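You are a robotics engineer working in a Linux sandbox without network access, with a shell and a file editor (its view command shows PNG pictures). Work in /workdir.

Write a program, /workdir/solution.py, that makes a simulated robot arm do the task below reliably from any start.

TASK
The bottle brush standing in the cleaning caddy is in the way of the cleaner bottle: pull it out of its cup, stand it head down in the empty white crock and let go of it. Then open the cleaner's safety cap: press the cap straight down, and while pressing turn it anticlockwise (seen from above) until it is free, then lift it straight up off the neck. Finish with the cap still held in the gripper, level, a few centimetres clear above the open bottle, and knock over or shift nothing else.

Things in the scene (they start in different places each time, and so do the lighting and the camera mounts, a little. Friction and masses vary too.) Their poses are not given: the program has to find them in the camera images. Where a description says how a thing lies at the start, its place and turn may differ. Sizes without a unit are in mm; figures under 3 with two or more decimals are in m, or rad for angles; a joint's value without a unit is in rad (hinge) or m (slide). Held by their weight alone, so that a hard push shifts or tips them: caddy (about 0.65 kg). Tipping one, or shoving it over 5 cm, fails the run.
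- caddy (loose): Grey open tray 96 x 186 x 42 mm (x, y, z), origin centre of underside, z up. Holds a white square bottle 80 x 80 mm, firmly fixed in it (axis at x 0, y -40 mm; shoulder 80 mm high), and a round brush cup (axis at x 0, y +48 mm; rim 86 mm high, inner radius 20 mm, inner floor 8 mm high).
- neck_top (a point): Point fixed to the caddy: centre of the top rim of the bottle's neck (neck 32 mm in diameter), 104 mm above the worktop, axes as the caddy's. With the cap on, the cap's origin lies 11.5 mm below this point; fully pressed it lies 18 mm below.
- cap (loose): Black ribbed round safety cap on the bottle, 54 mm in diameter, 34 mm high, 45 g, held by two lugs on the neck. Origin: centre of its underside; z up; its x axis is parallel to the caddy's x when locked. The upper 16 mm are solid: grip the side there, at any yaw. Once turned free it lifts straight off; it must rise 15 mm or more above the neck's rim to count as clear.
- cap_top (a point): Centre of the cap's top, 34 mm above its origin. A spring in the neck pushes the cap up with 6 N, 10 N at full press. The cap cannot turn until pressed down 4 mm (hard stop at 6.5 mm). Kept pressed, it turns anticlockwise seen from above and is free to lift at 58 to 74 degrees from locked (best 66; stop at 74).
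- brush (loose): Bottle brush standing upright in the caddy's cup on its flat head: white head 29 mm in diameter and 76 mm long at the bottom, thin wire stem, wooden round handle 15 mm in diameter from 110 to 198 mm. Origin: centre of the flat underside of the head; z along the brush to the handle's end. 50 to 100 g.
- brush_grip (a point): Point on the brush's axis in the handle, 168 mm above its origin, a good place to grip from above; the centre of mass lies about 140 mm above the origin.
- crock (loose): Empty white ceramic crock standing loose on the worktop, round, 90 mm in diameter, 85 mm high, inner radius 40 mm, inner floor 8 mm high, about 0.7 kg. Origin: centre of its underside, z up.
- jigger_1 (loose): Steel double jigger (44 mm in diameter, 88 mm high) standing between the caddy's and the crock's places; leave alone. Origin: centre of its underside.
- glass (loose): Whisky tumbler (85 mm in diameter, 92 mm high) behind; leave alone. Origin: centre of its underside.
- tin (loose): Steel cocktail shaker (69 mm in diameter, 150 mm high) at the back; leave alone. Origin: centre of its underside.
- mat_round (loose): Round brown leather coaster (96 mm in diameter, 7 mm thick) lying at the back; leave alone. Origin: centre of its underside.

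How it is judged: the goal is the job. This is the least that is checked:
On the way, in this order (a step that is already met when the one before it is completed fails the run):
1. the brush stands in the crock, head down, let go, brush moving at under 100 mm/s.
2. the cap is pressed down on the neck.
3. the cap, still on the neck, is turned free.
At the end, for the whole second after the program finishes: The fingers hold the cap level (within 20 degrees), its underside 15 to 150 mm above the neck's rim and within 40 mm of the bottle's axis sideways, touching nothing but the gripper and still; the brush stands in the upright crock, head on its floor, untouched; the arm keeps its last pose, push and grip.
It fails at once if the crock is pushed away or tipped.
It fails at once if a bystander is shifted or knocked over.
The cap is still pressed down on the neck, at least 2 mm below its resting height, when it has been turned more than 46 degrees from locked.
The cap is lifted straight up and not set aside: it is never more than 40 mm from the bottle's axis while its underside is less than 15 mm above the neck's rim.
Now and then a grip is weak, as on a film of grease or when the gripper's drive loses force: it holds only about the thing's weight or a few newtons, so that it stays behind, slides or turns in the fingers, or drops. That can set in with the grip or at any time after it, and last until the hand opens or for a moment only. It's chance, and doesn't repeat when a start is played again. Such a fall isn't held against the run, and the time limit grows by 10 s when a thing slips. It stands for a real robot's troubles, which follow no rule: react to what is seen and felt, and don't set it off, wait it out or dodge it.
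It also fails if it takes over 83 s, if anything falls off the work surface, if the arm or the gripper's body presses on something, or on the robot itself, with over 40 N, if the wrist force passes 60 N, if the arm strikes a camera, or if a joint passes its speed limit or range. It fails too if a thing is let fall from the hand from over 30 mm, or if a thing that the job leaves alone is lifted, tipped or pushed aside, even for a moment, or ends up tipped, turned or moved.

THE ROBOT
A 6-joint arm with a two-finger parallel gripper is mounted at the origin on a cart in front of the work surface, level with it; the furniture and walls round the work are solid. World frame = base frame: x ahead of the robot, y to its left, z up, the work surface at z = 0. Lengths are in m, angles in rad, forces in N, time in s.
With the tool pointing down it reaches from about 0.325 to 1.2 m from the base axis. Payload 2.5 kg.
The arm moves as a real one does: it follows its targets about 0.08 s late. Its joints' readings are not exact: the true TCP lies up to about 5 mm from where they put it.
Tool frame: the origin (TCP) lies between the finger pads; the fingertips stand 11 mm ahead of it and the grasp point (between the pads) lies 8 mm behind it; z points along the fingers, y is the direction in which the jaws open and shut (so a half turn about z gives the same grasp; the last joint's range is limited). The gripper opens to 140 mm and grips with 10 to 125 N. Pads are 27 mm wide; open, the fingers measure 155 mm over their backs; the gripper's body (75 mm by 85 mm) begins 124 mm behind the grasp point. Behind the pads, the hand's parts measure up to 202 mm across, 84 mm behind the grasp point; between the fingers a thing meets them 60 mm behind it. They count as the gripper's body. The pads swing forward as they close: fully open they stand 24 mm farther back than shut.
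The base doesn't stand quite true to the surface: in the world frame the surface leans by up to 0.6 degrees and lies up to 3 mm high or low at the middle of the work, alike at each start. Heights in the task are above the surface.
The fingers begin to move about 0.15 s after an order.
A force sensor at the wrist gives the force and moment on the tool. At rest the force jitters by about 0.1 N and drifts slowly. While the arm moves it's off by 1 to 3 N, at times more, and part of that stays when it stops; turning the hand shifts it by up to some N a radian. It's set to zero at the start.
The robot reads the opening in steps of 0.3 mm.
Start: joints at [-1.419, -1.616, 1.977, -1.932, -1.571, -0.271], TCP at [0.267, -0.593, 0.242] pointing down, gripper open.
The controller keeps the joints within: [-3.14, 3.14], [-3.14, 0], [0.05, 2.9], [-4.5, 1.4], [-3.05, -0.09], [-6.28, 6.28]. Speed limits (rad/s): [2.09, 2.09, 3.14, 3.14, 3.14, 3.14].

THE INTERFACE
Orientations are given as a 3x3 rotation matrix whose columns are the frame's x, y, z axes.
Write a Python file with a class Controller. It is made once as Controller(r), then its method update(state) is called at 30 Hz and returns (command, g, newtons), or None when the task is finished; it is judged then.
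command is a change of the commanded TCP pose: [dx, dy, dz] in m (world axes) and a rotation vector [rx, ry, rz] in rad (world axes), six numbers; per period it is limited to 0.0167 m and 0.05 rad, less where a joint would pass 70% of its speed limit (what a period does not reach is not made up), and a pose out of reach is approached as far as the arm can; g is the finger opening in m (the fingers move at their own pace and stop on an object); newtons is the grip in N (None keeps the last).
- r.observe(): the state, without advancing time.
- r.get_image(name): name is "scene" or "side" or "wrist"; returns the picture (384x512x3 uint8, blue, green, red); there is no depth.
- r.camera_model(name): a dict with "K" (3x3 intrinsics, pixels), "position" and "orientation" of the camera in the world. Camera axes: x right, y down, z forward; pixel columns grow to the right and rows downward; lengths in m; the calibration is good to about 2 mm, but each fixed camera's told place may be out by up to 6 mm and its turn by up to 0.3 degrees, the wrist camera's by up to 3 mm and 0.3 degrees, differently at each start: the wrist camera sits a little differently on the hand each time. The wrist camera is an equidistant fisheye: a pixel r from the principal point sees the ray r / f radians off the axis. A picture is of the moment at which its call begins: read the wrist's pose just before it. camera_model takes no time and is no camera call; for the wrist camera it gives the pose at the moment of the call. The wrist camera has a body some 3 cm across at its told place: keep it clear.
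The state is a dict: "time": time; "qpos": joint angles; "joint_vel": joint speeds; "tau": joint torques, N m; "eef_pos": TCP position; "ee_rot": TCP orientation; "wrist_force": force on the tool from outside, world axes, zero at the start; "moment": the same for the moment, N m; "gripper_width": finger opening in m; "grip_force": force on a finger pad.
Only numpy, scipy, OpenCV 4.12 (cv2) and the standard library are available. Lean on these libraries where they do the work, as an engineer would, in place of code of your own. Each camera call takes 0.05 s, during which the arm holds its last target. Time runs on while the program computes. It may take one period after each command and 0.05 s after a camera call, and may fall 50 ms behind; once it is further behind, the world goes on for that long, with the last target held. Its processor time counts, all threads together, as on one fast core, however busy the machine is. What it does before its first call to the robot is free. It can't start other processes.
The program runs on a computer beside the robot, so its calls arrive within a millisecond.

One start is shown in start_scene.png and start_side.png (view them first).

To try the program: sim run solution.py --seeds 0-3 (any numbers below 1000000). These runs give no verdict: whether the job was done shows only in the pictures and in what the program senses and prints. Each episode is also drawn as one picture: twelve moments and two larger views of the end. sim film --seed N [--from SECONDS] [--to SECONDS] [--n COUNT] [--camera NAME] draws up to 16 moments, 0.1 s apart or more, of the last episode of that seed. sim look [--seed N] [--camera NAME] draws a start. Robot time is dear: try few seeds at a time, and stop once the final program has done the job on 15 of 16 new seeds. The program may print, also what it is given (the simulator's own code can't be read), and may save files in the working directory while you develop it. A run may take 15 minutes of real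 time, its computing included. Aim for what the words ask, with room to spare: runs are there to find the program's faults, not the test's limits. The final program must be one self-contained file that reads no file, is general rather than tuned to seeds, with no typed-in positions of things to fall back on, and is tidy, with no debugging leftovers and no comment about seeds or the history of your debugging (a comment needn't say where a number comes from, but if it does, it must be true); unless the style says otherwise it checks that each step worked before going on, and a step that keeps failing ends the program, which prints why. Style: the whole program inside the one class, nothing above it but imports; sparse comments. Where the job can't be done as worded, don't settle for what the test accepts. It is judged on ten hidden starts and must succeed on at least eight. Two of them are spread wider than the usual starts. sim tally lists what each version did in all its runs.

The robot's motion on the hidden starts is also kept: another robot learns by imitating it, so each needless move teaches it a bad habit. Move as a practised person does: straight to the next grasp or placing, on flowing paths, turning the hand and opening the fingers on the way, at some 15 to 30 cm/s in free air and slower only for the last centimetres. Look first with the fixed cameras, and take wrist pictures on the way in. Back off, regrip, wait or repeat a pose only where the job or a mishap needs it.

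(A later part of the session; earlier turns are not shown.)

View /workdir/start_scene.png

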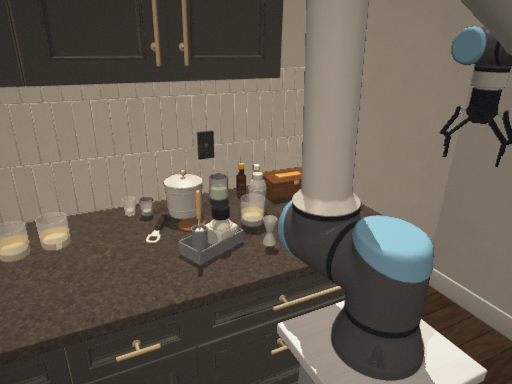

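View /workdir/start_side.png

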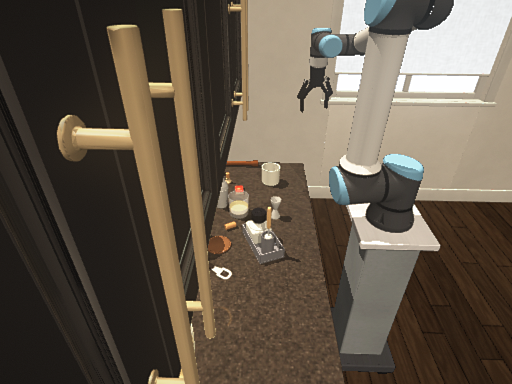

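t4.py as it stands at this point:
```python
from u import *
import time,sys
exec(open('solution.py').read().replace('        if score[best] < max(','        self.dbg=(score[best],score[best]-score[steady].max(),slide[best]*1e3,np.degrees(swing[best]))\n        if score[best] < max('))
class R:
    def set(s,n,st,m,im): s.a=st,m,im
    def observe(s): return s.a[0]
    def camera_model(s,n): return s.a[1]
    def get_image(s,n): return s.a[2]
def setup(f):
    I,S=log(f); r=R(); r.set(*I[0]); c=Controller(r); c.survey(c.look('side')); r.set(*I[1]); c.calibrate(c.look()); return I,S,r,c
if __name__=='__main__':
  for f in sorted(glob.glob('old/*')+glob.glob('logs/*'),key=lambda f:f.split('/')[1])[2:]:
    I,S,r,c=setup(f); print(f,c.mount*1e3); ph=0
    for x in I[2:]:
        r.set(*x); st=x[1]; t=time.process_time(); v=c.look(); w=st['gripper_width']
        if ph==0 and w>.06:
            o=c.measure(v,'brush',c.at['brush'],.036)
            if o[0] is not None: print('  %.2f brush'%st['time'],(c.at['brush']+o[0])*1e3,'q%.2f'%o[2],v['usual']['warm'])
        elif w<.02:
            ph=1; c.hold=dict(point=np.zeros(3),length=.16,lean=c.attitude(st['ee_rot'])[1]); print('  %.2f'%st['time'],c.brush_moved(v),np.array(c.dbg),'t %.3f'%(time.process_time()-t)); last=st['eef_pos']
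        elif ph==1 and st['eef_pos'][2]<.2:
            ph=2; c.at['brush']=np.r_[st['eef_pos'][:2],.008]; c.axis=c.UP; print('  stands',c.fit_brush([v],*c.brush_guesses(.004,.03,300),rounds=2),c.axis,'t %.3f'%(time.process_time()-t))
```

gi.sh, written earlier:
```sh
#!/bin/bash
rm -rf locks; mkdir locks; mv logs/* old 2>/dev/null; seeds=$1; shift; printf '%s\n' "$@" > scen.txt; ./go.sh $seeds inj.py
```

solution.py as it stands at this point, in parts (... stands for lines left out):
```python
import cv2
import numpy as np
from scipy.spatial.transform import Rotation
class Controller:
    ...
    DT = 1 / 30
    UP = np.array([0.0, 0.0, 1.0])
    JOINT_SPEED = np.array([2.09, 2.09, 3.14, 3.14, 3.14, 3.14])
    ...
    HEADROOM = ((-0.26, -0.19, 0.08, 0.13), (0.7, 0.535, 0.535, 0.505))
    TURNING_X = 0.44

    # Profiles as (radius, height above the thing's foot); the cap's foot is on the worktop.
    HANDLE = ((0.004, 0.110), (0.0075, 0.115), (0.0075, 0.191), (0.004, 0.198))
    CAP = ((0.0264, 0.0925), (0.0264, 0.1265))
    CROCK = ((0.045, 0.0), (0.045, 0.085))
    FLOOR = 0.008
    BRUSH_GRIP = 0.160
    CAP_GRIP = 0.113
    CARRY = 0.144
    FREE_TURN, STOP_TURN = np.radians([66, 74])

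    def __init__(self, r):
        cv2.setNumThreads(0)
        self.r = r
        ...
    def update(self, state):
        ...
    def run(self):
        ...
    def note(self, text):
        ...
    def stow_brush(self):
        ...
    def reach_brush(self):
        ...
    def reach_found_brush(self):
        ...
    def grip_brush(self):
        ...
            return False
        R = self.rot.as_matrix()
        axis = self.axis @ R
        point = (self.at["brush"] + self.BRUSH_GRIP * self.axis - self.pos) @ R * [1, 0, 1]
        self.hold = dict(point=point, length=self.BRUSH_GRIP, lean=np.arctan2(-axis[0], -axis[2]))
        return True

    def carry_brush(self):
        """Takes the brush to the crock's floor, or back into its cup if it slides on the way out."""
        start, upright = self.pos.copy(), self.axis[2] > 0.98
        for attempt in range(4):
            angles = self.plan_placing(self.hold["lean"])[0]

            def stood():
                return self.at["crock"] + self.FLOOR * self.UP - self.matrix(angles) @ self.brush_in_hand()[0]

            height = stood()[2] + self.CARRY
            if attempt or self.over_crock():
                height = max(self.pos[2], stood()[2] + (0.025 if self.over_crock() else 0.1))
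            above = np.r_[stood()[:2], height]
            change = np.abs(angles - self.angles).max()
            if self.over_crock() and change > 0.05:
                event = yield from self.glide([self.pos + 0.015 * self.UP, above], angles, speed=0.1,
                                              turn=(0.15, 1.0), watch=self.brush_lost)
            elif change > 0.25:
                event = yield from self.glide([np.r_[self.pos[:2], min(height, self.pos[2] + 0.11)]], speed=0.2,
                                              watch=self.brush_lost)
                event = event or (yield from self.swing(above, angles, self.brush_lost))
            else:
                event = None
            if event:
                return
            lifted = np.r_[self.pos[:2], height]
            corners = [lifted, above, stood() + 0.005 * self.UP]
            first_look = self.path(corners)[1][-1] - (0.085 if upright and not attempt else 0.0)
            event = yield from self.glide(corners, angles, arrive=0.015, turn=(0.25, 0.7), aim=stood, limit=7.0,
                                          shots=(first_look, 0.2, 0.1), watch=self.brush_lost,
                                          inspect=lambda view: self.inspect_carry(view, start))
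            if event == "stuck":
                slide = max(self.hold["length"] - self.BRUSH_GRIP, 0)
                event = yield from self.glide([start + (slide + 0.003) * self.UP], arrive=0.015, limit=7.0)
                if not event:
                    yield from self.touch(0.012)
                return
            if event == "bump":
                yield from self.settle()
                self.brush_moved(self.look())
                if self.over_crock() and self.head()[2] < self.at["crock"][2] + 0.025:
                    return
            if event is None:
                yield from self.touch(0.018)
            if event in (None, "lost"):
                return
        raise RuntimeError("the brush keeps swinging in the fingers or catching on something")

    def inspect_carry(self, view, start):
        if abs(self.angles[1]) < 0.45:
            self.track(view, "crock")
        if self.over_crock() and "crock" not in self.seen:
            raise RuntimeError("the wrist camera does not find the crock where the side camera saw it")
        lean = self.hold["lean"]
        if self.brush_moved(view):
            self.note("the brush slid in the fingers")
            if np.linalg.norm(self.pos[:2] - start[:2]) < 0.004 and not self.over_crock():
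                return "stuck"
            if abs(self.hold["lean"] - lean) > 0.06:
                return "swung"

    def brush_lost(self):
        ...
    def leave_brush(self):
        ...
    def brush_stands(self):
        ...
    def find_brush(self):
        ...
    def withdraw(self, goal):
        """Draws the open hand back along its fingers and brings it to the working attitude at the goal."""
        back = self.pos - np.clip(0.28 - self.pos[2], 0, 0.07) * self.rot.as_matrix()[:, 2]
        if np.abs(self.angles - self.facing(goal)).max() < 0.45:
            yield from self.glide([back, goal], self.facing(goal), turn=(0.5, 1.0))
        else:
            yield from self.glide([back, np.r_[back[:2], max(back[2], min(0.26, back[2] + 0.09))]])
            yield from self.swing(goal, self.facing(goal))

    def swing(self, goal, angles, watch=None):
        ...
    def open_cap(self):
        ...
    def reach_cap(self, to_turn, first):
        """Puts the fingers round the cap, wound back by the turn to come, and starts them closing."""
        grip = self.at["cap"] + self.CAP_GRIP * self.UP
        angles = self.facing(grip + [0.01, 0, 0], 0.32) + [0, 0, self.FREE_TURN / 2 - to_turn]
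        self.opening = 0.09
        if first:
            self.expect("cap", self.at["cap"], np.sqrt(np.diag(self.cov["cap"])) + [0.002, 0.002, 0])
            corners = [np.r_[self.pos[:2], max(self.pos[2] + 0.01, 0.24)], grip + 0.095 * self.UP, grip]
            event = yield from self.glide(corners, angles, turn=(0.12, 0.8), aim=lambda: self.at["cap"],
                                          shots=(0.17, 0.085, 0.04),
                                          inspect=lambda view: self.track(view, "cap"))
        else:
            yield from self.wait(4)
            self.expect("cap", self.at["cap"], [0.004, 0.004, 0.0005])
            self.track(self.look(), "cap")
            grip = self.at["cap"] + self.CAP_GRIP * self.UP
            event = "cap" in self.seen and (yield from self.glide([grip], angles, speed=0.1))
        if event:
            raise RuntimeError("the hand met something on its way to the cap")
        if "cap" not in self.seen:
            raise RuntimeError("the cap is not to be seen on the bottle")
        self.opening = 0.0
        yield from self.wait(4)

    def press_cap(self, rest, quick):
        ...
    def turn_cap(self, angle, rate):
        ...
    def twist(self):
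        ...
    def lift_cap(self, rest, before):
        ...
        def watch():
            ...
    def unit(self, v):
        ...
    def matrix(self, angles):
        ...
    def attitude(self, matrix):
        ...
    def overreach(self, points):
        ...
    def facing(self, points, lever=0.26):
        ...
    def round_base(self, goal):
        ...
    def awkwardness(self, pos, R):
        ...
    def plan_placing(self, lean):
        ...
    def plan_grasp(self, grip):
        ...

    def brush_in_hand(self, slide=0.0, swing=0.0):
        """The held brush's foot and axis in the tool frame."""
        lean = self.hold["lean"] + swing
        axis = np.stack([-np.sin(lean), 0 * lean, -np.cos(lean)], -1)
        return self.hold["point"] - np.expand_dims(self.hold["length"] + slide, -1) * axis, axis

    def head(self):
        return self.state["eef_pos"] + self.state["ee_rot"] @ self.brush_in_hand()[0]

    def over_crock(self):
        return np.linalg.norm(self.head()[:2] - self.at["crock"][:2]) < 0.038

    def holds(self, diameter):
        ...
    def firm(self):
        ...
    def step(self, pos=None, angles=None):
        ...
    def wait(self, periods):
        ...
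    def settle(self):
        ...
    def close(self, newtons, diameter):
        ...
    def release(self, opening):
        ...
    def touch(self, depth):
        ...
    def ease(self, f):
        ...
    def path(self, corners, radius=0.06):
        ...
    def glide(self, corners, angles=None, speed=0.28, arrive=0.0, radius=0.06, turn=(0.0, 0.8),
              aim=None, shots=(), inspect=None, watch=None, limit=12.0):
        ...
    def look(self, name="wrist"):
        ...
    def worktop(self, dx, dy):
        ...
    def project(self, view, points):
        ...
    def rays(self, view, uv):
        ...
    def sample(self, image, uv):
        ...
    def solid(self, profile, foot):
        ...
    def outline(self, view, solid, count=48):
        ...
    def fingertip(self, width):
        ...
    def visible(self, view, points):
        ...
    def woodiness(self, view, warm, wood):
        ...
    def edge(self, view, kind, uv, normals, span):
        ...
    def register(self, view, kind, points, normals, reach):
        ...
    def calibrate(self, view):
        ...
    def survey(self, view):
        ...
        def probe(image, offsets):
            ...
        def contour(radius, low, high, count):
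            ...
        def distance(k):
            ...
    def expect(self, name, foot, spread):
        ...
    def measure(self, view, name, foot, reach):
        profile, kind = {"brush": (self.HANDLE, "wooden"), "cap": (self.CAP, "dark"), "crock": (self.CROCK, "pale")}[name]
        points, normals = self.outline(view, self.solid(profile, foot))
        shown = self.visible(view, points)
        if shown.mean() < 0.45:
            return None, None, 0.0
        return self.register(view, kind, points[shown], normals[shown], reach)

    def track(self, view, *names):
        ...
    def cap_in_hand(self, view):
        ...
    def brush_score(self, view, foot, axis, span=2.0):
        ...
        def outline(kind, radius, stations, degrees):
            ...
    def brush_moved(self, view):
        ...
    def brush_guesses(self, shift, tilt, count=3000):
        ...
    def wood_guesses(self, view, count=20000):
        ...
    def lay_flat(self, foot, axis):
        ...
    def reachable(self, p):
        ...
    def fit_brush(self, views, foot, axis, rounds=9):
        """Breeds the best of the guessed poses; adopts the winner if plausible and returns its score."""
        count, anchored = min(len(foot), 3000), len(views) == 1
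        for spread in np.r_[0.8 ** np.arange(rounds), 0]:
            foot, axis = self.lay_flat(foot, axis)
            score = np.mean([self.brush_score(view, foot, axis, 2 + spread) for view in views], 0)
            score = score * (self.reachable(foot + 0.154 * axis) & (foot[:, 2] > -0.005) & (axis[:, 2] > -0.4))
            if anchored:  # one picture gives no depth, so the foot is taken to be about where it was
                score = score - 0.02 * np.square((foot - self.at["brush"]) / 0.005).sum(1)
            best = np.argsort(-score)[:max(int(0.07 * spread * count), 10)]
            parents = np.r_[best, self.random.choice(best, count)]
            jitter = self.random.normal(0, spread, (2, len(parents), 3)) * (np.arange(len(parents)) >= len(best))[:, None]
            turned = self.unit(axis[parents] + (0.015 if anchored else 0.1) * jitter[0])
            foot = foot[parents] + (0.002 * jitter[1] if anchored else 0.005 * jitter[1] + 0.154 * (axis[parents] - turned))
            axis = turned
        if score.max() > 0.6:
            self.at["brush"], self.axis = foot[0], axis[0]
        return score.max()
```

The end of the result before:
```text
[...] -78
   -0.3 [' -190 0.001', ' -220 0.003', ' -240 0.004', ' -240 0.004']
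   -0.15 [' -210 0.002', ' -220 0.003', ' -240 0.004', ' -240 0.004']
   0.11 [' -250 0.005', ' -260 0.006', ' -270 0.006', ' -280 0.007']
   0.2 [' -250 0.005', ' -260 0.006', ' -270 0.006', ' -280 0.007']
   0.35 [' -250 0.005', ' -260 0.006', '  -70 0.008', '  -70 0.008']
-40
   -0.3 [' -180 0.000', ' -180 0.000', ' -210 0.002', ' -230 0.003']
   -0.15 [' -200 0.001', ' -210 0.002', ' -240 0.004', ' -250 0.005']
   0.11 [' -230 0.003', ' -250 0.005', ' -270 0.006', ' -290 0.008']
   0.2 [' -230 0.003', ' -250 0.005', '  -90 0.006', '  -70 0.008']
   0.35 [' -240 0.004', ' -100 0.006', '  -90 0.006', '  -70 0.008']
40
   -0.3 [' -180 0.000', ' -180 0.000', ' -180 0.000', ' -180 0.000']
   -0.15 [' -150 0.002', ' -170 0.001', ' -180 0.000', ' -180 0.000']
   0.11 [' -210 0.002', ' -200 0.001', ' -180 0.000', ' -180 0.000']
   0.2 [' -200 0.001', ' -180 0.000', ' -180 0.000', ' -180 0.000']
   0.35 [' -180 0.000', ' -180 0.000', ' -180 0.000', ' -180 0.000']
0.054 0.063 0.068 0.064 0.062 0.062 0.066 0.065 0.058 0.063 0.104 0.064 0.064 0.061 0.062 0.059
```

```bash
cd /workdir; python3 - <<'E'
s=open('solution.py').read()
def rep(a,b):
    global s
    assert s.count(a)==1,(a,s.count(a)); s=s.replace(a,b)
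def cut(a,b,new):
    global s
    i=s.index(a); j=s.index(b,i) if b else len(s); s=s[:i]+new+s[j:]
cut("    def carry_brush(self):","    def inspect_carry",'''    def carry_brush(self):
        """Takes the brush to the crock's floor, or back into its cup if it slides on the way out."""
        start, upright = self.pos.copy(), self.axis[2] > 0.98
        for attempt in range(4):
            angles = self.plan_placing(self.hold["lean"])[0]
            goal = self.standing_place(angles)
            above = goal + self.CARRY * self.UP
            if attempt or self.over_crock():
                above[2] = max(self.pos[2], goal[2] + (0.025 if self.over_crock() else 0.1))
            if (yield from self.right_brush(above, angles)):
                return
            corners = [np.r_[self.pos[:2], above[2]], above, goal + 0.005 * self.UP]
            first_look = self.path(corners)[1][-1] - (0.085 if upright and not attempt else 0.0)
            event = yield from self.glide(corners, angles, arrive=0.015, turn=(0.25, 0.7), limit=7.0,
                                          aim=lambda: self.standing_place(angles), watch=self.brush_lost,
                                          shots=(first_look, 0.2, 0.1),
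                                          inspect=lambda view: self.inspect_carry(view, start))
            if event is None:
                yield from self.touch(0.018)
                return
            if event == "lost":
                return
            if event == "stuck":
                slide = max(self.hold["length"] - self.BRUSH_GRIP, 0)
                if not (yield from self.glide([start + (slide + 0.003) * self.UP], arrive=0.015, limit=7.0)):
                    yield from self.touch(0.012)
                return
            if event == "bump":
                yield from self.settle()
                self.brush_moved(self.look())
                if self.over_crock() and self.head()[2] < self.at["crock"][2] + 0.025:
                    return
        raise RuntimeError("the brush keeps swinging in the fingers or catching on something")

    def right_brush(self, above, angles):
        """Brings a brush that hangs askew upright over the crock; small turns are left to the carry."""
        change = np.abs(angles - self.angles).max()
        if self.over_crock() and change > 0.05:
            return (yield from self.glide([self.pos + 0.015 * self.UP, above], angles, speed=0.1,
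                                          turn=(0.15, 1.0), watch=self.brush_lost))
        if change > 0.25:
            lifted = np.r_[self.pos[:2], min(above[2], self.pos[2] + 0.11)]
            event = yield from self.glide([lifted], speed=0.2, limit=25.0, watch=self.brush_lost)
            return event or (yield from self.swing(above, angles, self.brush_lost))

''')
rep('''    def head(self):''','''    def standing_place(self, angles):
        """Where the hand is when the held brush stands in the middle of the crock."""
        return self.at["crock"] + self.FLOOR * self.UP - self.matrix(angles) @ self.brush_in_hand()[0]

    def head(self):''')
rep('''            yield from self.glide([back, np.r_[back[:2], max(back[2], min(0.26, back[2] + 0.09))]])''',
    '''            yield from self.glide([back, back + np.clip(0.26 - back[2], 0, 0.09) * self.UP])''')
rep('''                                          shots=(0.17, 0.085, 0.04),
                                          inspect=lambda view: self.track(view, "cap"))''','''                                          shots=(0.17, 0.085, 0.04), inspect=lambda view: self.track(view, "cap"))''')
rep('''            jitter = self.random.normal(0, spread, (2, len(parents), 3)) * (np.arange(len(parents)) >= len(best))[:, None]
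            turned = self.unit(axis[parents] + (0.015 if anchored else 0.1) * jitter[0])
            foot = foot[parents] + (0.002 * jitter[1] if anchored else 0.005 * jitter[1] + 0.154 * (axis[parents] - turned))
            axis = turned
''','''            jitter = self.random.normal(0, spread, (2, len(parents), 3))
            jitter[:, :len(best)] = 0
            tilt, shift, pivot = (0.015, 0.002, 0.0) if anchored else (0.1, 0.005, self.MIDDLE)
            turned = self.unit(axis[parents] + tilt * jitter[0])
            foot, axis = foot[parents] + shift * jitter[1] + pivot * (axis[parents] - turned), turned
''')
rep('''            score = score * (self.reachable(foot + 0.154 * axis) & (foot[:, 2] > -0.005) & (axis[:, 2] > -0.4))''',
    '''            score *= self.reachable(foot + 0.154 * axis) & (foot[:, 2] > -0.005) & (axis[:, 2] > -0.4)''')
s=s.replace("0.154 *","self.MIDDLE *").replace("/ 0.154","/ self.MIDDLE")
rep("    BRUSH_GRIP = 0.160\n","    MIDDLE = 0.154  # of the handle\n    BRUSH_GRIP = 0.160\n")
rep('''        rise = np.where(flat, -0.06, np.minimum((height - self.random.uniform(0.005, 0.09, len(pick))) / self.MIDDLE, 1))
''','''        foot_height = np.where(flat, 0.019, self.random.uniform(0.005, 0.09, len(pick)))
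        rise = np.minimum((height - foot_height) / self.MIDDLE, 1)
''')
rep('''        profile, kind = {"brush": (self.HANDLE, "wooden"), "cap": (self.CAP, "dark"), "crock": (self.CROCK, "pale")}[name]
''','''        profile, kind = dict(brush=(self.HANDLE, "wooden"), cap=(self.CAP, "dark"), crock=(self.CROCK, "pale"))[name]
''')
open('solution.py','w').write(s)
E
awk 'length>120{print FILENAME": "FNR}' solution.py; wc -l solution.py; sed -n '/    def glide/,$p' solution.py
```

```bash
cd /workdir; ./gi.sh 17,18 "carry 1.3 10" "carry 1.3 10"
```

```text
877 solution.py
    def glide(self, corners, angles=None, speed=0.28, arrive=0.0, radius=0.06, turn=(0.0, 0.8),
              aim=None, shots=(), inspect=None, watch=None, limit=12.0):
        """Follows a path, shifting it along with the point that `aim` gives.

        A wrist picture goes to `inspect` at each distance to go in `shots`; `watch` is asked every
        period. The move ends early, returning the reason, if either gives one or something resists.
        """
        points, along = self.path(corners, radius)
        total, start = along[-1], self.angles
        sweep = np.zeros(3) if angles is None else angles - start
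        turning = 1.12 * (turn[1] - turn[0]) * total / (np.linalg.norm(sweep) + 1e-9)
        planned, shift = aim and aim(), np.zeros(3)
        force = np.array(self.state["wrist_force"])
        done, v = 0.0, max(self.velocity @ (points[1] - points[0]) / along[1], 0.0)
        while done < total:
            strain = np.max(np.abs(self.state["joint_vel"]) / self.JOINT_SPEED)
            v = min(v * 0.92 if strain > 0.55 else v + 0.8 * self.DT, speed,
                    turning if done < turn[1] * total else max(turning, 0.03) + 2 * (done - turn[1] * total),
                    np.sqrt(0.5 * (total - done) + max(arrive, 0.01) ** 2))
            done = min(total, done + v * self.DT)
            if aim:
                shift += np.clip(0.3 * (aim() - planned - shift), -0.002, 0.002)
            pos = shift + [np.interp(done, along, c) for c in points.T]
            yield self.step(pos, start + sweep * self.ease((done / total - turn[0]) / (turn[1] - turn[0])))
            event = watch and watch()
            if (force - self.state["wrist_force"]) @ self.unit(self.velocity) > limit:
                yield self.step(np.array(self.state["eef_pos"]))
                return "bump"
            force += 0.15 * (self.state["wrist_force"] - force)
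            if not event and any(total - done < s for s in shots):
                shots = [s for s in shots if s < total - done - 0.02]
                event = inspect(self.look())
            if event:
                return event

    # Cameras

    def look(self, name="wrist"):
        state, model = self.r.observe(), self.r.camera_model(name)
        blue, green, red = cv2.split(self.r.get_image(name).astype(np.float32) + 4)
        hand, fisheye = np.array(state["ee_rot"]), name == "wrist"
        view = dict(K=np.array(model["K"]), R=np.array(model["orientation"]), fisheye=fisheye,
                    eye=model["position"] + fisheye * hand @ self.mount,
                    tcp=np.array(state["eef_pos"]), hand=hand, width=state["gripper_width"],
                    light=cv2.sqrt((blue + green + red) / 108), warm=cv2.log(red / blue),
                    wood=(cv2.sqrt(red) + cv2.sqrt(green) - 2 * cv2.sqrt(blue)) / 12)
        spots = self.worktop(0.03, 0.03)
        uv = self.project(view, spots[self.visible(view, spots)] if fisheye else spots)
        view["usual"] = {key: np.median(self.sample(view[key], uv)) if len(uv) else 0.0
                         for key in ("light", "warm", "wood")}
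        return view

    def worktop(self, dx, dy):
        """A grid over the part of the worktop that the arm can serve."""
        return np.stack(np.meshgrid(np.arange(0.33, 0.64, dx), np.arange(-0.45, 0.52, dy), [0.0]), -1).reshape(-1, 3)

    def project(self, view, points):
        c = (points - view["eye"]) @ view["R"]
        off = np.hypot(c[..., 0], c[..., 1]) + 1e-9
        scale = np.arctan2(off, c[..., 2]) / off if view["fisheye"] else 1 / c[..., 2]
        return c[..., :2] * scale[..., None] * np.diag(view["K"])[:2] + view["K"][:2, 2]

    def rays(self, view, uv):
        xy = (uv - view["K"][:2, 2]) / np.diag(view["K"])[:2]
        angle = np.linalg.norm(xy, axis=-1, keepdims=True)
        return np.concatenate([xy * np.sinc(angle / np.pi), np.cos(angle)], -1) @ view["R"].T

    def sample(self, image, uv):
        flat = uv.astype(np.float32).reshape(len(uv), -1, 2)
        values = cv2.remap(image, flat, None, cv2.INTER_LINEAR, borderMode=cv2.BORDER_REPLICATE)
        return values.reshape(uv.shape[:-1])

    def solid(self, profile, foot):
        t = np.linspace(0, 2 * np.pi, 32, endpoint=False)
        ring = np.c_[np.cos(t), np.sin(t), 0 * t]
        return np.vstack([foot + radius * ring + height * self.UP for radius, height in profile])

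    def outline(self, view, solid, count=48):
        """Points on a convex solid's silhouette and their outward normals in the picture."""
        uv = self.project(view, solid)
        hull = cv2.convexHull(uv.astype(np.float32), returnPoints=False).ravel()
        hull = np.r_[hull, hull[0]]
        side = np.diff(uv[hull], axis=0)
        size = np.linalg.norm(side, axis=1)
        along = np.r_[0, np.cumsum(size)]
        at = (np.arange(count) + 0.5) / count * along[-1]
        k = np.searchsorted(along, at) - 1
        points = np.stack([np.interp(at, along, c) for c in solid[hull].T], 1)
        return points, side[k, ::-1] * [1, -1] / size[k, None]

    def fingertip(self, width):
        return 0.011 - 0.024 * (width / 0.14) ** 2

    def visible(self, view, points):
        """Which points lie in the picture, above the fingertips or in the gap between them."""
        u, v = self.project(view, points).T
        tips = np.array([[0.0135, s * view["width"] / 2, self.fingertip(view["width"])] for s in (-1, 1)])
        tips = self.project(view, view["tcp"] + tips @ view["hand"].T)
        between = (u > tips[:, 0].min() + 5) & (u < tips[:, 0].max() - 5) & (v < 300)
        return (u > 6) & (u < 505) & (v > 6) & (between | (v < tips[:, 1].min() - 4))

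    def woodiness(self, view, warm, wood):
        """1 for the handle's pale wood; 0 for what is greyer or much redder."""
        warmer, browner = warm - view["usual"]["warm"], wood - view["usual"]["wood"]
        return np.clip(np.minimum(np.maximum(warmer / 0.18, browner / 0.1), (0.95 - warmer) / 0.25), 0, 1)

    def edge(self, view, kind, uv, normals, span):
        """How clearly (1 is clear) something dark, pale or wooden ends at these pixels."""
        inner, outer = uv - span * normals, uv + span * normals
        fall = (self.sample(view["light"], inner) - self.sample(view["light"], outer)) / 0.2
        if kind != "wooden":
            return fall if kind == "pale" else -fall
        warm = self.sample(view["warm"], inner)
        warmer = (warm - self.sample(view["warm"], outer)) / 0.13
        washed_out = np.clip(0.4 * warmer, 0, 0.6) * (np.abs(warm - view["usual"]["warm"] - 0.1) < 0.12)
        wooden = self.woodiness(view, warm, self.sample(view["wood"], inner))
        return np.hypot(fall / 1.5, warmer) * np.maximum(wooden, washed_out)

    def register(self, view, kind, points, normals, reach):
        """The shift, its covariance and the quality that lay an outline on the picture's edges."""
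        xy = np.linspace(-reach, reach, 2 * int(reach / 0.002) + 3)
        shifts = np.stack(np.meshgrid(xy, xy, [0.0]), -1).reshape(-1, 3)
        fall = self.edge(view, kind, self.project(view, points + shifts[:, None]), normals, 2)
        shift = shifts[np.clip(fall, -0.5, 1.2).mean(1).argmax()]
        uv, steps = self.project(view, points + shift), np.arange(-4, 4.1, 0.25)
        fall = self.edge(view, kind, uv[:, None] + steps[:, None] * normals[:, None], normals[:, None], 1)
        peak = fall.max(1)
        near = np.abs(steps - steps[fall.argmax(1), None]) < 1.6
        mass = np.clip(fall - peak[:, None] / 2, 0, None) * near + 1e-9
        error = mass @ steps / mass.sum(1)
        # The fourth unknown is the swelling of the outline by blur and glare.
        J = np.stack([((self.project(view, points + shift + d) - uv) * normals).sum(1) / 0.001
                      for d in 0.001 * np.eye(3)] + [np.ones(len(uv))], 1)
        weight = strength = np.clip(peak, 0, 1) ** 2
        for _ in range(5):
            H = J.T * weight @ J + np.diag([2e3, 2e3, 2e4, 4])
            fit = np.linalg.solve(H, J.T * weight @ error)
            weight = strength / (1 + ((error - J @ fit) / 0.7) ** 2)
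        return shift + fit[:3], 4 * np.linalg.inv(H)[:3, :3], weight.mean()

    def calibrate(self, view):
        """Corrects the wrist camera's place on the hand from the outline of the finger pads."""
        tip, half = self.fingertip(view["width"]), view["width"] / 2
        points, normals = [], []
        for side in (-1, 1):
            pad = np.array([[x, side * y, z] for x in (-0.0135, 0.0135) for y in (half, half + 0.0075)
                            for z in (tip, tip - 0.04)])
            p, n = self.outline(view, view["tcp"] + pad @ view["hand"].T, 60)
            front = (p - view["tcp"]) @ view["hand"][:, 2] > tip - 0.02
            points.append(p[front])
            normals.append(n[front])
        shift, _, quality = self.register(view, "dark", np.vstack(points), np.vstack(normals), 0.006)
        if quality > 0.5:
            self.mount = -shift @ view["hand"]

    def survey(self, view):
        """Finds the brush, the cap and the crock roughly, by trying each all over the worktop."""
        grid = self.worktop(0.004, 0.008)
        towards = self.unit((view["eye"] - grid.mean(0)) * [1, 1, 0])
        frame = np.array([np.cross(towards, self.UP), towards, self.UP])
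        camera = view["R"] @ view["K"].T
        feet = ((grid - view["eye"]) @ camera).astype(np.float32)
        light, warm = 2 * cv2.log(view["light"]), view["warm"]

        def probe(image, offsets):
            c = feet[:, None] + (np.array(offsets) @ frame @ camera).astype(np.float32)
            return self.sample(image, c[..., :2] / c[..., 2:])

        def contour(radius, low, high, count):
            arc = np.linspace(0.3, np.pi - 0.3, count)
            return ([(radius * np.cos(t), -radius * np.sin(t), high) for t in arc]
                    + [(s * radius, 0, z) for s in (-1, 1) for z in np.linspace(low, high, 4)]
                    + [(radius * np.cos(t), radius * np.sin(t), low) for t in arc])

        left, handle, right = (probe(warm, [(x, 0, z) for z in np.linspace(0.126, 0.198, 6)])
                               for x in (-0.015, 0, 0.015))
        ends = probe(warm, [(0, 0, 0.106), (0, 0, 0.216)])
        brush = 2 * np.tanh((handle - np.maximum(left, right)) / 0.3).mean(1)
        brush += np.tanh((handle.mean(1, keepdims=True) - ends) / 0.3).mean(1)

        inside = contour(0.02, 0.098, 0.123, 4)
        bottle = probe(light, [(x, y, z) for x in (-0.025, 0, 0.025) for y, z in ((0.03, 0.078), (0.04, 0.06))])
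        cap = 2 * np.tanh((np.sort(bottle)[:, 2:].mean(1) - np.sort(probe(light, inside))[:, 4:13].mean(1)) / 1.5)
        around = probe(warm, contour(0.034, 0.088, 0.13, 4)[:12]).mean(1)
        cap += 0.5 * np.tanh((around - np.median(probe(warm, inside), 1)) / 0.2)

        # The crock is paler and cooler than the worktop all over; the glass only up to its drink.
        inside, outside = contour(0.039, 0.004, 0.082, 7), contour(0.053, -0.004, 0.09, 7)
        edge = np.clip((probe(light, inside) - probe(light, outside)) / 0.6, 0, 1)
        edge += np.clip((probe(warm, outside) - probe(warm, inside)) / 0.12, 0, 1)
        wall = [(x, 0.036, z) for z in (0.012, 0.03, 0.055, 0.07, 0.11) for x in (-0.024, -0.008, 0.008, 0.024)]
        shade, tint = (probe(image, wall).reshape(-1, 5, 4) for image in (light, warm))
        crock = 0.6 * edge.mean(1) + 0.4 * edge[:, 7:].mean(1)
        crock -= np.median(np.ptp(shade[:, :4], axis=1) + 4 * np.ptp(tint, axis=1), 1) * 0.7
        crock += np.median(np.clip(5 * (view["usual"]["warm"] - tint.max(1)), -0.6, 0.6), 1)

        def distance(k):
            return np.linalg.norm(grid - grid[k], axis=1)

        pairs = {b: brush[b] + cap - ((distance(b) - 0.088) / 0.04) ** 2 for b in np.argsort(-brush)[:20]}
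        b = max(pairs, key=lambda k: pairs[k].max())
        c = pairs[b].argmax()
        k = np.where(np.minimum(distance(b), distance(c)) > 0.12, crock, -1).argmax()
        if pairs[b][c] < 2.0 or crock[k] < 1.0:
            raise RuntimeError("the side camera does not show the caddy and the crock")
        self.expect("brush", grid[b] + self.FLOOR * self.UP, [0.012, 0.02, 0.004])
        self.expect("cap", grid[c], [0.012, 0.02, 0.004])
        self.expect("crock", grid[k], [0.012, 0.02, 0.004])

    def expect(self, name, foot, spread):
        self.at[name], self.cov[name] = foot, np.diag(np.square(spread))
        self.seen.discard(name)

    def measure(self, view, name, foot, reach):
        profile, kind = dict(brush=(self.HANDLE, "wooden"), cap=(self.CAP, "dark"), crock=(self.CROCK, "pale"))[name]
        points, normals = self.outline(view, self.solid(profile, foot))
        shown = self.visible(view, points)
        if shown.mean() < 0.45:
            return None, None, 0.0
        return self.register(view, kind, points[shown], normals[shown], reach)

    def track(self, view, *names):
        """Refines the things' places with a wrist picture (a Kalman update)."""
        for name in names:
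            prior = self.cov[name] + np.diag([1e-6, 1e-6, 0])
            reach = np.clip(2.5 * np.sqrt(prior[:2, :2].trace()), 0.008, 0.036)
            shift, noise, quality = self.measure(view, name, self.at[name], reach)
            if quality > 0.45:
                gain = prior @ np.linalg.inv(prior + noise)
                self.at[name], self.cov[name] = self.at[name] + gain @ shift, prior - gain @ prior
                self.seen.add(name)

    def cap_in_hand(self, view):
        """Where the held cap's top lies in the wrist picture."""
        foot = view["tcp"] - self.CAP_GRIP * self.UP
        shift, _, quality = self.measure(view, "cap", foot, 0.01)
        return self.project(view, foot + shift + self.CAP[1][1] * self.UP) if quality > 0.35 else None

    def brush_score(self, view, foot, axis, span=2.0):
        """How well each pose of the brush shows a wooden handle and a white head: about 1 at best."""
        heights = np.r_[np.linspace(0.1175, 0.1905, 5), 0.015, 0.04, 0.062]
        centres = foot[:, None] + heights[:, None] * axis[:, None]
        uv = self.project(view, centres)
        scale = view["K"][0, 0] / np.linalg.norm(centres - view["eye"], axis=-1)
        along = self.unit(uv[:, 4] - uv[:, 0])

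        def outline(kind, radius, stations, degrees):
            angle = np.radians(degrees)[:, None]
            normals = np.cos(angle) * along[:, None] + np.sin(angle) * (along[:, ::-1] * [-1, 1])[:, None]
            points = uv[:, stations] + radius * scale[:, stations, None] * normals
            return np.tanh(self.edge(view, kind, points, normals, span).clip(0) / 1.5)

        handle = outline("wooden", 0.0075, np.r_[0:5, 0:5, 0, 0, 0, 4, 4, 4],
                         [90] * 5 + [-90] * 5 + [145, 180, 215, -35, 0, 35])
        ends = np.minimum(handle[:, 10:13].mean(1), handle[:, 13:].mean(1))
        head = outline("pale", 0.0145, np.r_[5:8, 5:8], [90] * 3 + [-90] * 3).reshape(-1, 2, 3).min(1).mean(1)
        cool = np.clip((view["usual"]["warm"] - self.sample(view["warm"], uv[:, 5:])) / 0.15, 0, 1)
        pale = np.clip((self.sample(view["light"], uv[:, 5:]) / view["usual"]["light"] - 0.9) / 0.2, 0, 1)
        inside = (np.abs(uv[:, :5] - [256, 192]) < [256, 192]).all((1, 2))
        return inside * (0.62 * handle.mean(1) + 0.1 * ends + 0.2 * (cool * pale).mean(1) + 0.15 * head)

    def brush_moved(self, view):
        """Looks whether the held brush has slid or swung in the fingers, and takes note if so."""
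        slide, swing = (a.ravel() for a in np.meshgrid(np.arange(-4, 21) * 0.0025, np.radians(np.arange(-30, 31, 2))))
        foot, axis = self.brush_in_hand(slide, swing)
        score = self.brush_score(view, view["tcp"] + foot @ view["hand"].T, axis @ view["hand"].T)
        best = score.argmax()
        steady = (np.abs(slide) < 0.008) & (np.abs(swing) < 0.06)
        if score[best] < max(score[steady].max() + 0.08, 0.5):
            return False
        self.hold["length"] += slide[best]
        self.hold["lean"] += swing[best]
        return True

    def brush_guesses(self, shift, tilt, count=3000):
        """Poses scattered round the brush's last known one."""
        foot = self.at["brush"] + self.random.normal(0, shift, (count, 3)) * [1, 1, 0.5]
        return foot, self.unit(self.axis + self.random.normal(0, tilt, (count, 3)))

    def wood_guesses(self, view, count=20000):
        """Poses that put the handle's middle on some slim, wood-coloured patch; half of them lie flat."""
        wooden = (self.woodiness(view, view["warm"], view["wood"]) > 0.8).astype(np.uint8)
        wooden = cv2.morphologyEx(wooden, cv2.MORPH_OPEN, np.ones((3, 3), np.uint8))
        rows, columns = np.nonzero(cv2.morphologyEx(wooden, cv2.MORPH_TOPHAT, np.ones((17, 17), np.uint8)))
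        if not len(rows):
            return self.brush_guesses(0.05, 0.5)
        pick = self.random.integers(len(rows), size=10 * count)
        rays = self.rays(view, np.c_[columns[pick], rows[pick]])
        flat = self.random.random(len(pick)) < 0.5
        height = np.where(flat, 0.01, self.random.uniform(0.01, 0.17, len(pick)))
        middle = view["eye"] + rays * ((height - view["eye"][2]) / rays[:, 2])[:, None]
        foot_height = np.where(flat, 0.019, self.random.uniform(0.005, 0.09, len(pick)))
        rise = np.minimum((height - foot_height) / self.MIDDLE, 1)
        heading = self.random.uniform(0, 2 * np.pi, len(pick))
        axis = np.c_[np.sqrt(1 - rise ** 2)[:, None] * np.c_[np.cos(heading), np.sin(heading)], rise]
        keep = np.flatnonzero(self.reachable(middle))[:count]
        return middle[keep] - self.MIDDLE * axis[keep], axis[keep]

    def lay_flat(self, foot, axis):
        """Puts the poses that are nearly down on the worktop at rest on it, on head and handle's end."""
        middle = foot + self.MIDDLE * axis
        flat = ((middle[:, 2] < 0.035) & (foot[:, 2] < 0.05))[:, None]
        axis = np.where(flat, self.unit(axis * [1, 1, 0]) * 0.998 - 0.058 * self.UP, axis)
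        return np.where(flat, middle * [1, 1, 0] + 0.01 * self.UP, middle) - self.MIDDLE * axis, axis

    def reachable(self, p):
        return (p[:, 0] > 0.32) & (p[:, 0] < 0.68) & (np.abs(p[:, 1] - 0.05) < 0.5) & (p[:, 2] > 0)

    def fit_brush(self, views, foot, axis, rounds=9):
        """Breeds the best of the guessed poses; adopts the winner if plausible and returns its score."""
        count, anchored = min(len(foot), 3000), len(views) == 1
        for spread in np.r_[0.8 ** np.arange(rounds), 0]:
            foot, axis = self.lay_flat(foot, axis)
            score = np.mean([self.brush_score(view, foot, axis, 2 + spread) for view in views], 0)
            score *= self.reachable(foot + self.MIDDLE * axis) & (foot[:, 2] > -0.005) & (axis[:, 2] > -0.4)
            if anchored:  # one picture gives no depth, so the foot is taken to be about where it was
                score = score - 0.02 * np.square((foot - self.at["brush"]) / 0.005).sum(1)
            best = np.argsort(-score)[:max(int(0.07 * spread * count), 10)]
            parents = np.r_[best, self.random.choice(best, count)]
            jitter = self.random.normal(0, spread, (2, len(parents), 3))
            jitter[:, :len(best)] = 0
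            tilt, shift, pivot = (0.015, 0.002, 0.0) if anchored else (0.1, 0.005, self.MIDDLE)
            turned = self.unit(axis[parents] + tilt * jitter[0])
            foot, axis = foot[parents] + shift * jitter[1] + pivot * (axis[parents] - turned), turned
        if score.max() > 0.6:
            self.at["brush"], self.axis = foot[0], axis[0]
        return score.max()
```

```text
seed 17: ran (36.58 s, 0.22 s of it while the program computed)
  peaks (forces smoothed over 0.04 s; joint_speed as a share of its limit): {'wrist_N': 28.07, 'joint_speed': 0.56}
  printed:
    SCEN carry 1.3 10
    LOG /workdir/logs/221377_4706.pkl
    {'brush': [0.534, -0.242, 0.008], 'cap': [0.514, -0.33, 0.0], 'crock': [0.462, 0.11, 0.0]}
       4.72 INJECT
       hold {'point': array([-0., -0., -0.]), 'length': np.float64(0.17250000000000001), 'lean': np.float64(0.0)}
    5.0 s: the brush slid in the fingers
    5.3 s: the brush slipped out of the fingers
       6.37 fit(1) 0.41 [0.4684 0.0942 0.0125] [0. 0. 1.]
       7.97 fit(2) 0.97 [0.5394 0.4306 0.0189] [-0.2658 -0.9623 -0.058 ]
       grasp [0.4968 0.2766 0.0097] [ 180.   15. -105.]
       12.68 fit(3) 0.98 [0.5385 0.4302 0.0189] [-0.2642 -0.9627 -0.058 ]
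       14.25 touch after 8.6 mm lean 15.0
       23.22 touch after 9.2 mm lean -78.3
       29.15 fit(1) 0.86 [0.4641 0.1157 0.0128] [-0.0161 -0.015   0.9998]
       inhand [236.6854 225.8936]
       32.83 press 6.1 mm, F 8.9 True
       34.17 turn 66.0 None
       inhand [236.5801 225.9077]
seed 18: ran (39.45 s, 0.3 s of it while the program computed)
  peaks (forces smoothed over 0.04 s; joint_speed as a share of its limit): {'wrist_N': 21.4, 'joint_speed': 0.49}
  printed:
    SCEN carry 1.3 10
    LOG /workdir/logs/221377_4707.pkl
    {'brush': [0.446, 0.334, 0.008], 'cap': [0.406, 0.254, 0.0], 'crock': [0.518, -0.146, 0.0]}
       6.22 INJECT
    6.8 s: the brush slipped out of the fingers
       7.82 fit(1) 0.21 [0.449  0.328  0.0087] [0. 0. 1.]
       9.75 fit(2) 0.97 [0.5842 0.086  0.0189] [-0.2346 -0.9704 -0.058 ]
       grasp [ 0.5467 -0.0693  0.0097] [ 180.   15. -104.]
       14.63 fit(3) 0.86 [0.5852 0.087  0.0189] [-0.2377 -0.9696 -0.058 ]
       16.32 touch after 9.7 mm lean 15.0
       24.65 touch after 3.2 mm lean -78.3
       30.42 fit(1) 0.91 [ 0.511  -0.1518  0.006 ] [-0.0023 -0.0061  1.    ]
       inhand [237.4778 230.8367]
       34.07 press 6.1 mm, F 9.3 True
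       34.57 turn 18.1 slip
    34.6 s: the cap slipped or jammed while being turned
       inhand [237.6361 230.1219]
       36.10 press 2.3 mm, F 9.1 True
       37.13 turn 47.9 None
       inhand [237.7071 229.8065]
seed 17 drawn, picture: /workdir/pics/film_38_17.png
seed 18 drawn, picture: /workdir/pics/film_38_18.png
2 run
```

```bash
cd /workdir; python3 - <<'E'
s=open('solution.py').read()
a="keep = np.flatnonzero(self.reachable(middle))[:count]"
assert a in s
s=s.replace(a,'keep = np.argsort(~self.reachable(middle), kind="stable")[:count]')
open('solution.py','w').write(s)
E
cat > t8.py <<'E'
from t4 import *
seen=set()
for f in sorted(glob.glob('old/*')+glob.glob('logs/*'),key=lambda f:f.split('/')[1])[4:]:
    I,S,r,c=setup(f); key=tuple(c.mount.round(5))
    if key in seen: continue
    seen.add(key); q=[];qc=[]; cups=[]
    for x in I[2:]:
        r.set(*x); st=x[1]; v=c.look(); w=st['gripper_width']
        if w<.02 and abs(c.attitude(st['ee_rot'])[1])<.45:
            o=c.measure(v,'crock',c.at['crock'],.036); q.append(round(float(o[2]),2))
        if w>.06 and not q: c.track(v,'cap','brush')
        if w>.085 and q and np.linalg.norm(st['eef_pos'][:2]-c.at['cap'][:2])<.08: qc.append(round(float(c.measure(v,'cap',c.at['cap'],.012)[2]),2))
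        if .049<w<.053:
            c.CROCK=((.0225,.085),(.0225,.086)); p,n=c.outline(v,c.solid(c.CROCK,c.at['brush']*[1,1,0])); del c.CROCK
            sh=c.visible(v,p)
            if sh.mean()>.6:
                d,C,k=c.register(v,'pale',p[sh],n[sh],.008); cups.append(((d-C[:,2]/C[2,2]*d[2])[:2]*1e3).round(1).tolist()+[round(float(k),1)])
    print(f[-15:],'crock',q[:3],'cap',qc[:3],'cup',cups[:1],cups[-1:])
I,S=log(glob.glob('*/220213_4290.pkl')[0]); t=np.array([s[0]['time'] for s in S]); p=np.array([s[0]['eef_pos'] for s in S])
v=np.linalg.norm(np.diff(p,axis=0),axis=1)/np.diff(t); print((v[::4]*100).round().astype(int).tolist()); print('max cpu per update',max(s[4] for s in S[1:]))
E
OPENBLAS_NUM_THREADS=1 python3 t8.py
```

```text
219045_3814.pkl crock [0.0, 0.78, 0.68] cap [0.82, 0.81] cup [[-0.5, 1.1, 0.8]] [[-0.5, 1.1, 0.8]]
219045_3815.pkl crock [0.0, 0.65, 0.58] cap [0.65, 0.63] cup [[-1.9, 1.7, 0.3]] [[-1.9, 1.7, 0.3]]
219045_3816.pkl crock [0.0, 0.81, 0.71] cap [0.82, 0.83] cup [] []
219212_3926.pkl crock [0.66, 0.67] cap [] cup [] []
219212_3928.pkl crock [0.74, 0.54, 0.61] cap [0.77, 0.77] cup [[-3.7, -0.2, 0.8]] [[-3.7, -0.2, 0.8]]
219213_3922.pkl crock [0.0, 0.73, 0.61] cap [0.77, 0.77] cup [[0.1, 1.0, 0.3]] [[0.1, 1.0, 0.3]]
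219213_3924.pkl crock [0.0, 0.37, 0.43] cap [0.82, 0.68] cup [[-3.7, -0.5, 0.8]] [[-3.7, -0.5, 0.8]]
219662_4095.pkl crock [0.56] cap [0.86, 0.83] cup [[-0.2, 1.6, 0.8]] [[-0.1, 1.7, 0.8]]
219662_4097.pkl crock [0.78, 0.68, 0.55] cap [0.78, 0.83] cup [[-9.1, -0.0, 0.2]] [[-9.1, -0.0, 0.2]]
219662_4099.pkl crock [0.0] cap [] cup [] []
219662_4101.pkl crock [0.0, 0.86, 0.75] cap [0.82, 0.74] cup [] []
220213_4290.pkl crock [0.77, 0.83, 0.56] cap [0.84, 0.82] cup [[-0.2, 2.5, 0.4]] [[-0.2, 2.5, 0.4]]
220213_4292.pkl crock [0.0] cap [] cup [] []
220213_4293.pkl crock [0.78, 0.78, 0.52] cap [0.53, 0.63] cup [] []
220213_4294.pkl crock [0.0, 0.76, 0.76] cap [0.86, 0.77] cup [[-1.2, 8.1, 0.1]] [[-1.2, 8.1, 0.1]]
221154_4556.pkl crock [0.0, 0.65, 0.63] cap [0.77, 0.73] cup [[-1.8, -1.3, 0.8]] [[-5.5, -1.4, 0.7]]
221154_4557.pkl crock [0.77, 0.68] cap [] cup [] []
221377_4707.pkl crock [0.0] cap [0.7, 0.8] cup [] []
[0, 7, 18, 27, 28, 28, 28, 28, 27, 26, 27, 27, 24, 26, 26, 28, 19, 21, 19, 11, 12, 8, 5, 1, 0, 0, 1, 10, 21, 28, 24, 27, 28, 28, 28, 23, 26, 24, 17, 17, 14, 11, 7, 3, 1, 1, 2, 1, 1, 0, 0, 5, 10, 17, 26, 28, 28, 28, 28, 28, 25, 25, 11, 18, 7, 11, 8, 4, 0, 0, 0, 1, 2, 1, 0, 0, 0, 0, 0, 0, 0, 0, 0, 0, 0, 1, 4, 4, 4, 10, 8, 5, 0, 0, 0, 0, 0, 2, 10, 10, 7, 3, 0, 0, 1, 4, 7, 10, 7, 3, 0]
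max cpu per update 0.044223850999999925
```

```bash
cd /workdir; sed -i 's/if quality > 0.45:/if quality > 0.4:/' solution.py; md5sum solution.py; sim run solution.py --seeds 300-307
```

```text
4f5d28c20cbb8c41b51b7a5702abc1fd  solution.py
seed 300: ran (15.78 s)
  peaks (forces smoothed over 0.04 s; joint_speed as a share of its limit): {'wrist_N': 20.15, 'joint_speed': 0.55}
seed 301: ran (17.25 s)
  peaks (forces smoothed over 0.04 s; joint_speed as a share of its limit): {'wrist_N': 18.16, 'joint_speed': 0.5}
seed 302: ran (17.32 s)
  peaks (forces smoothed over 0.04 s; joint_speed as a share of its limit): {'wrist_N': 17.7, 'joint_speed': 0.51}
seed 303: ran (15.12 s)
  peaks (forces smoothed over 0.04 s; joint_speed as a share of its limit): {'wrist_N': 22.36, 'joint_speed': 0.55}
seed 304: ran (15.95 s)
  peaks (forces smoothed over 0.04 s; joint_speed as a share of its limit): {'wrist_N': 18.01, 'joint_speed': 0.56}
seed 305: ran (15.68 s)
  peaks (forces smoothed over 0.04 s; joint_speed as a share of its limit): {'wrist_N': 21.16, 'joint_speed': 0.55}
seed 306: ran (15.92 s)
  peaks (forces smoothed over 0.04 s; joint_speed as a share of its limit): {'wrist_N': 21.63, 'joint_speed': 0.51}
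seed 307: ran (15.12 s)
  peaks (forces smoothed over 0.04 s; joint_speed as a share of its limit): {'wrist_N': 17.3, 'joint_speed': 0.58}
seed 300 drawn, picture: /workdir/pics/film_46_300.png
seed 301 drawn, picture: /workdir/pics/film_46_301.png
seed 302 drawn, picture: /workdir/pics/film_46_302.png
seed 303 drawn, picture: /workdir/pics/film_46_303.png
seed 304 drawn, picture: /workdir/pics/film_46_304.png
seed 305 drawn, picture: /workdir/pics/film_46_305.png
seed 306 drawn, picture: /workdir/pics/film_46_306.png
seed 307 drawn, picture: /workdir/pics/film_46_307.png
8 run
```

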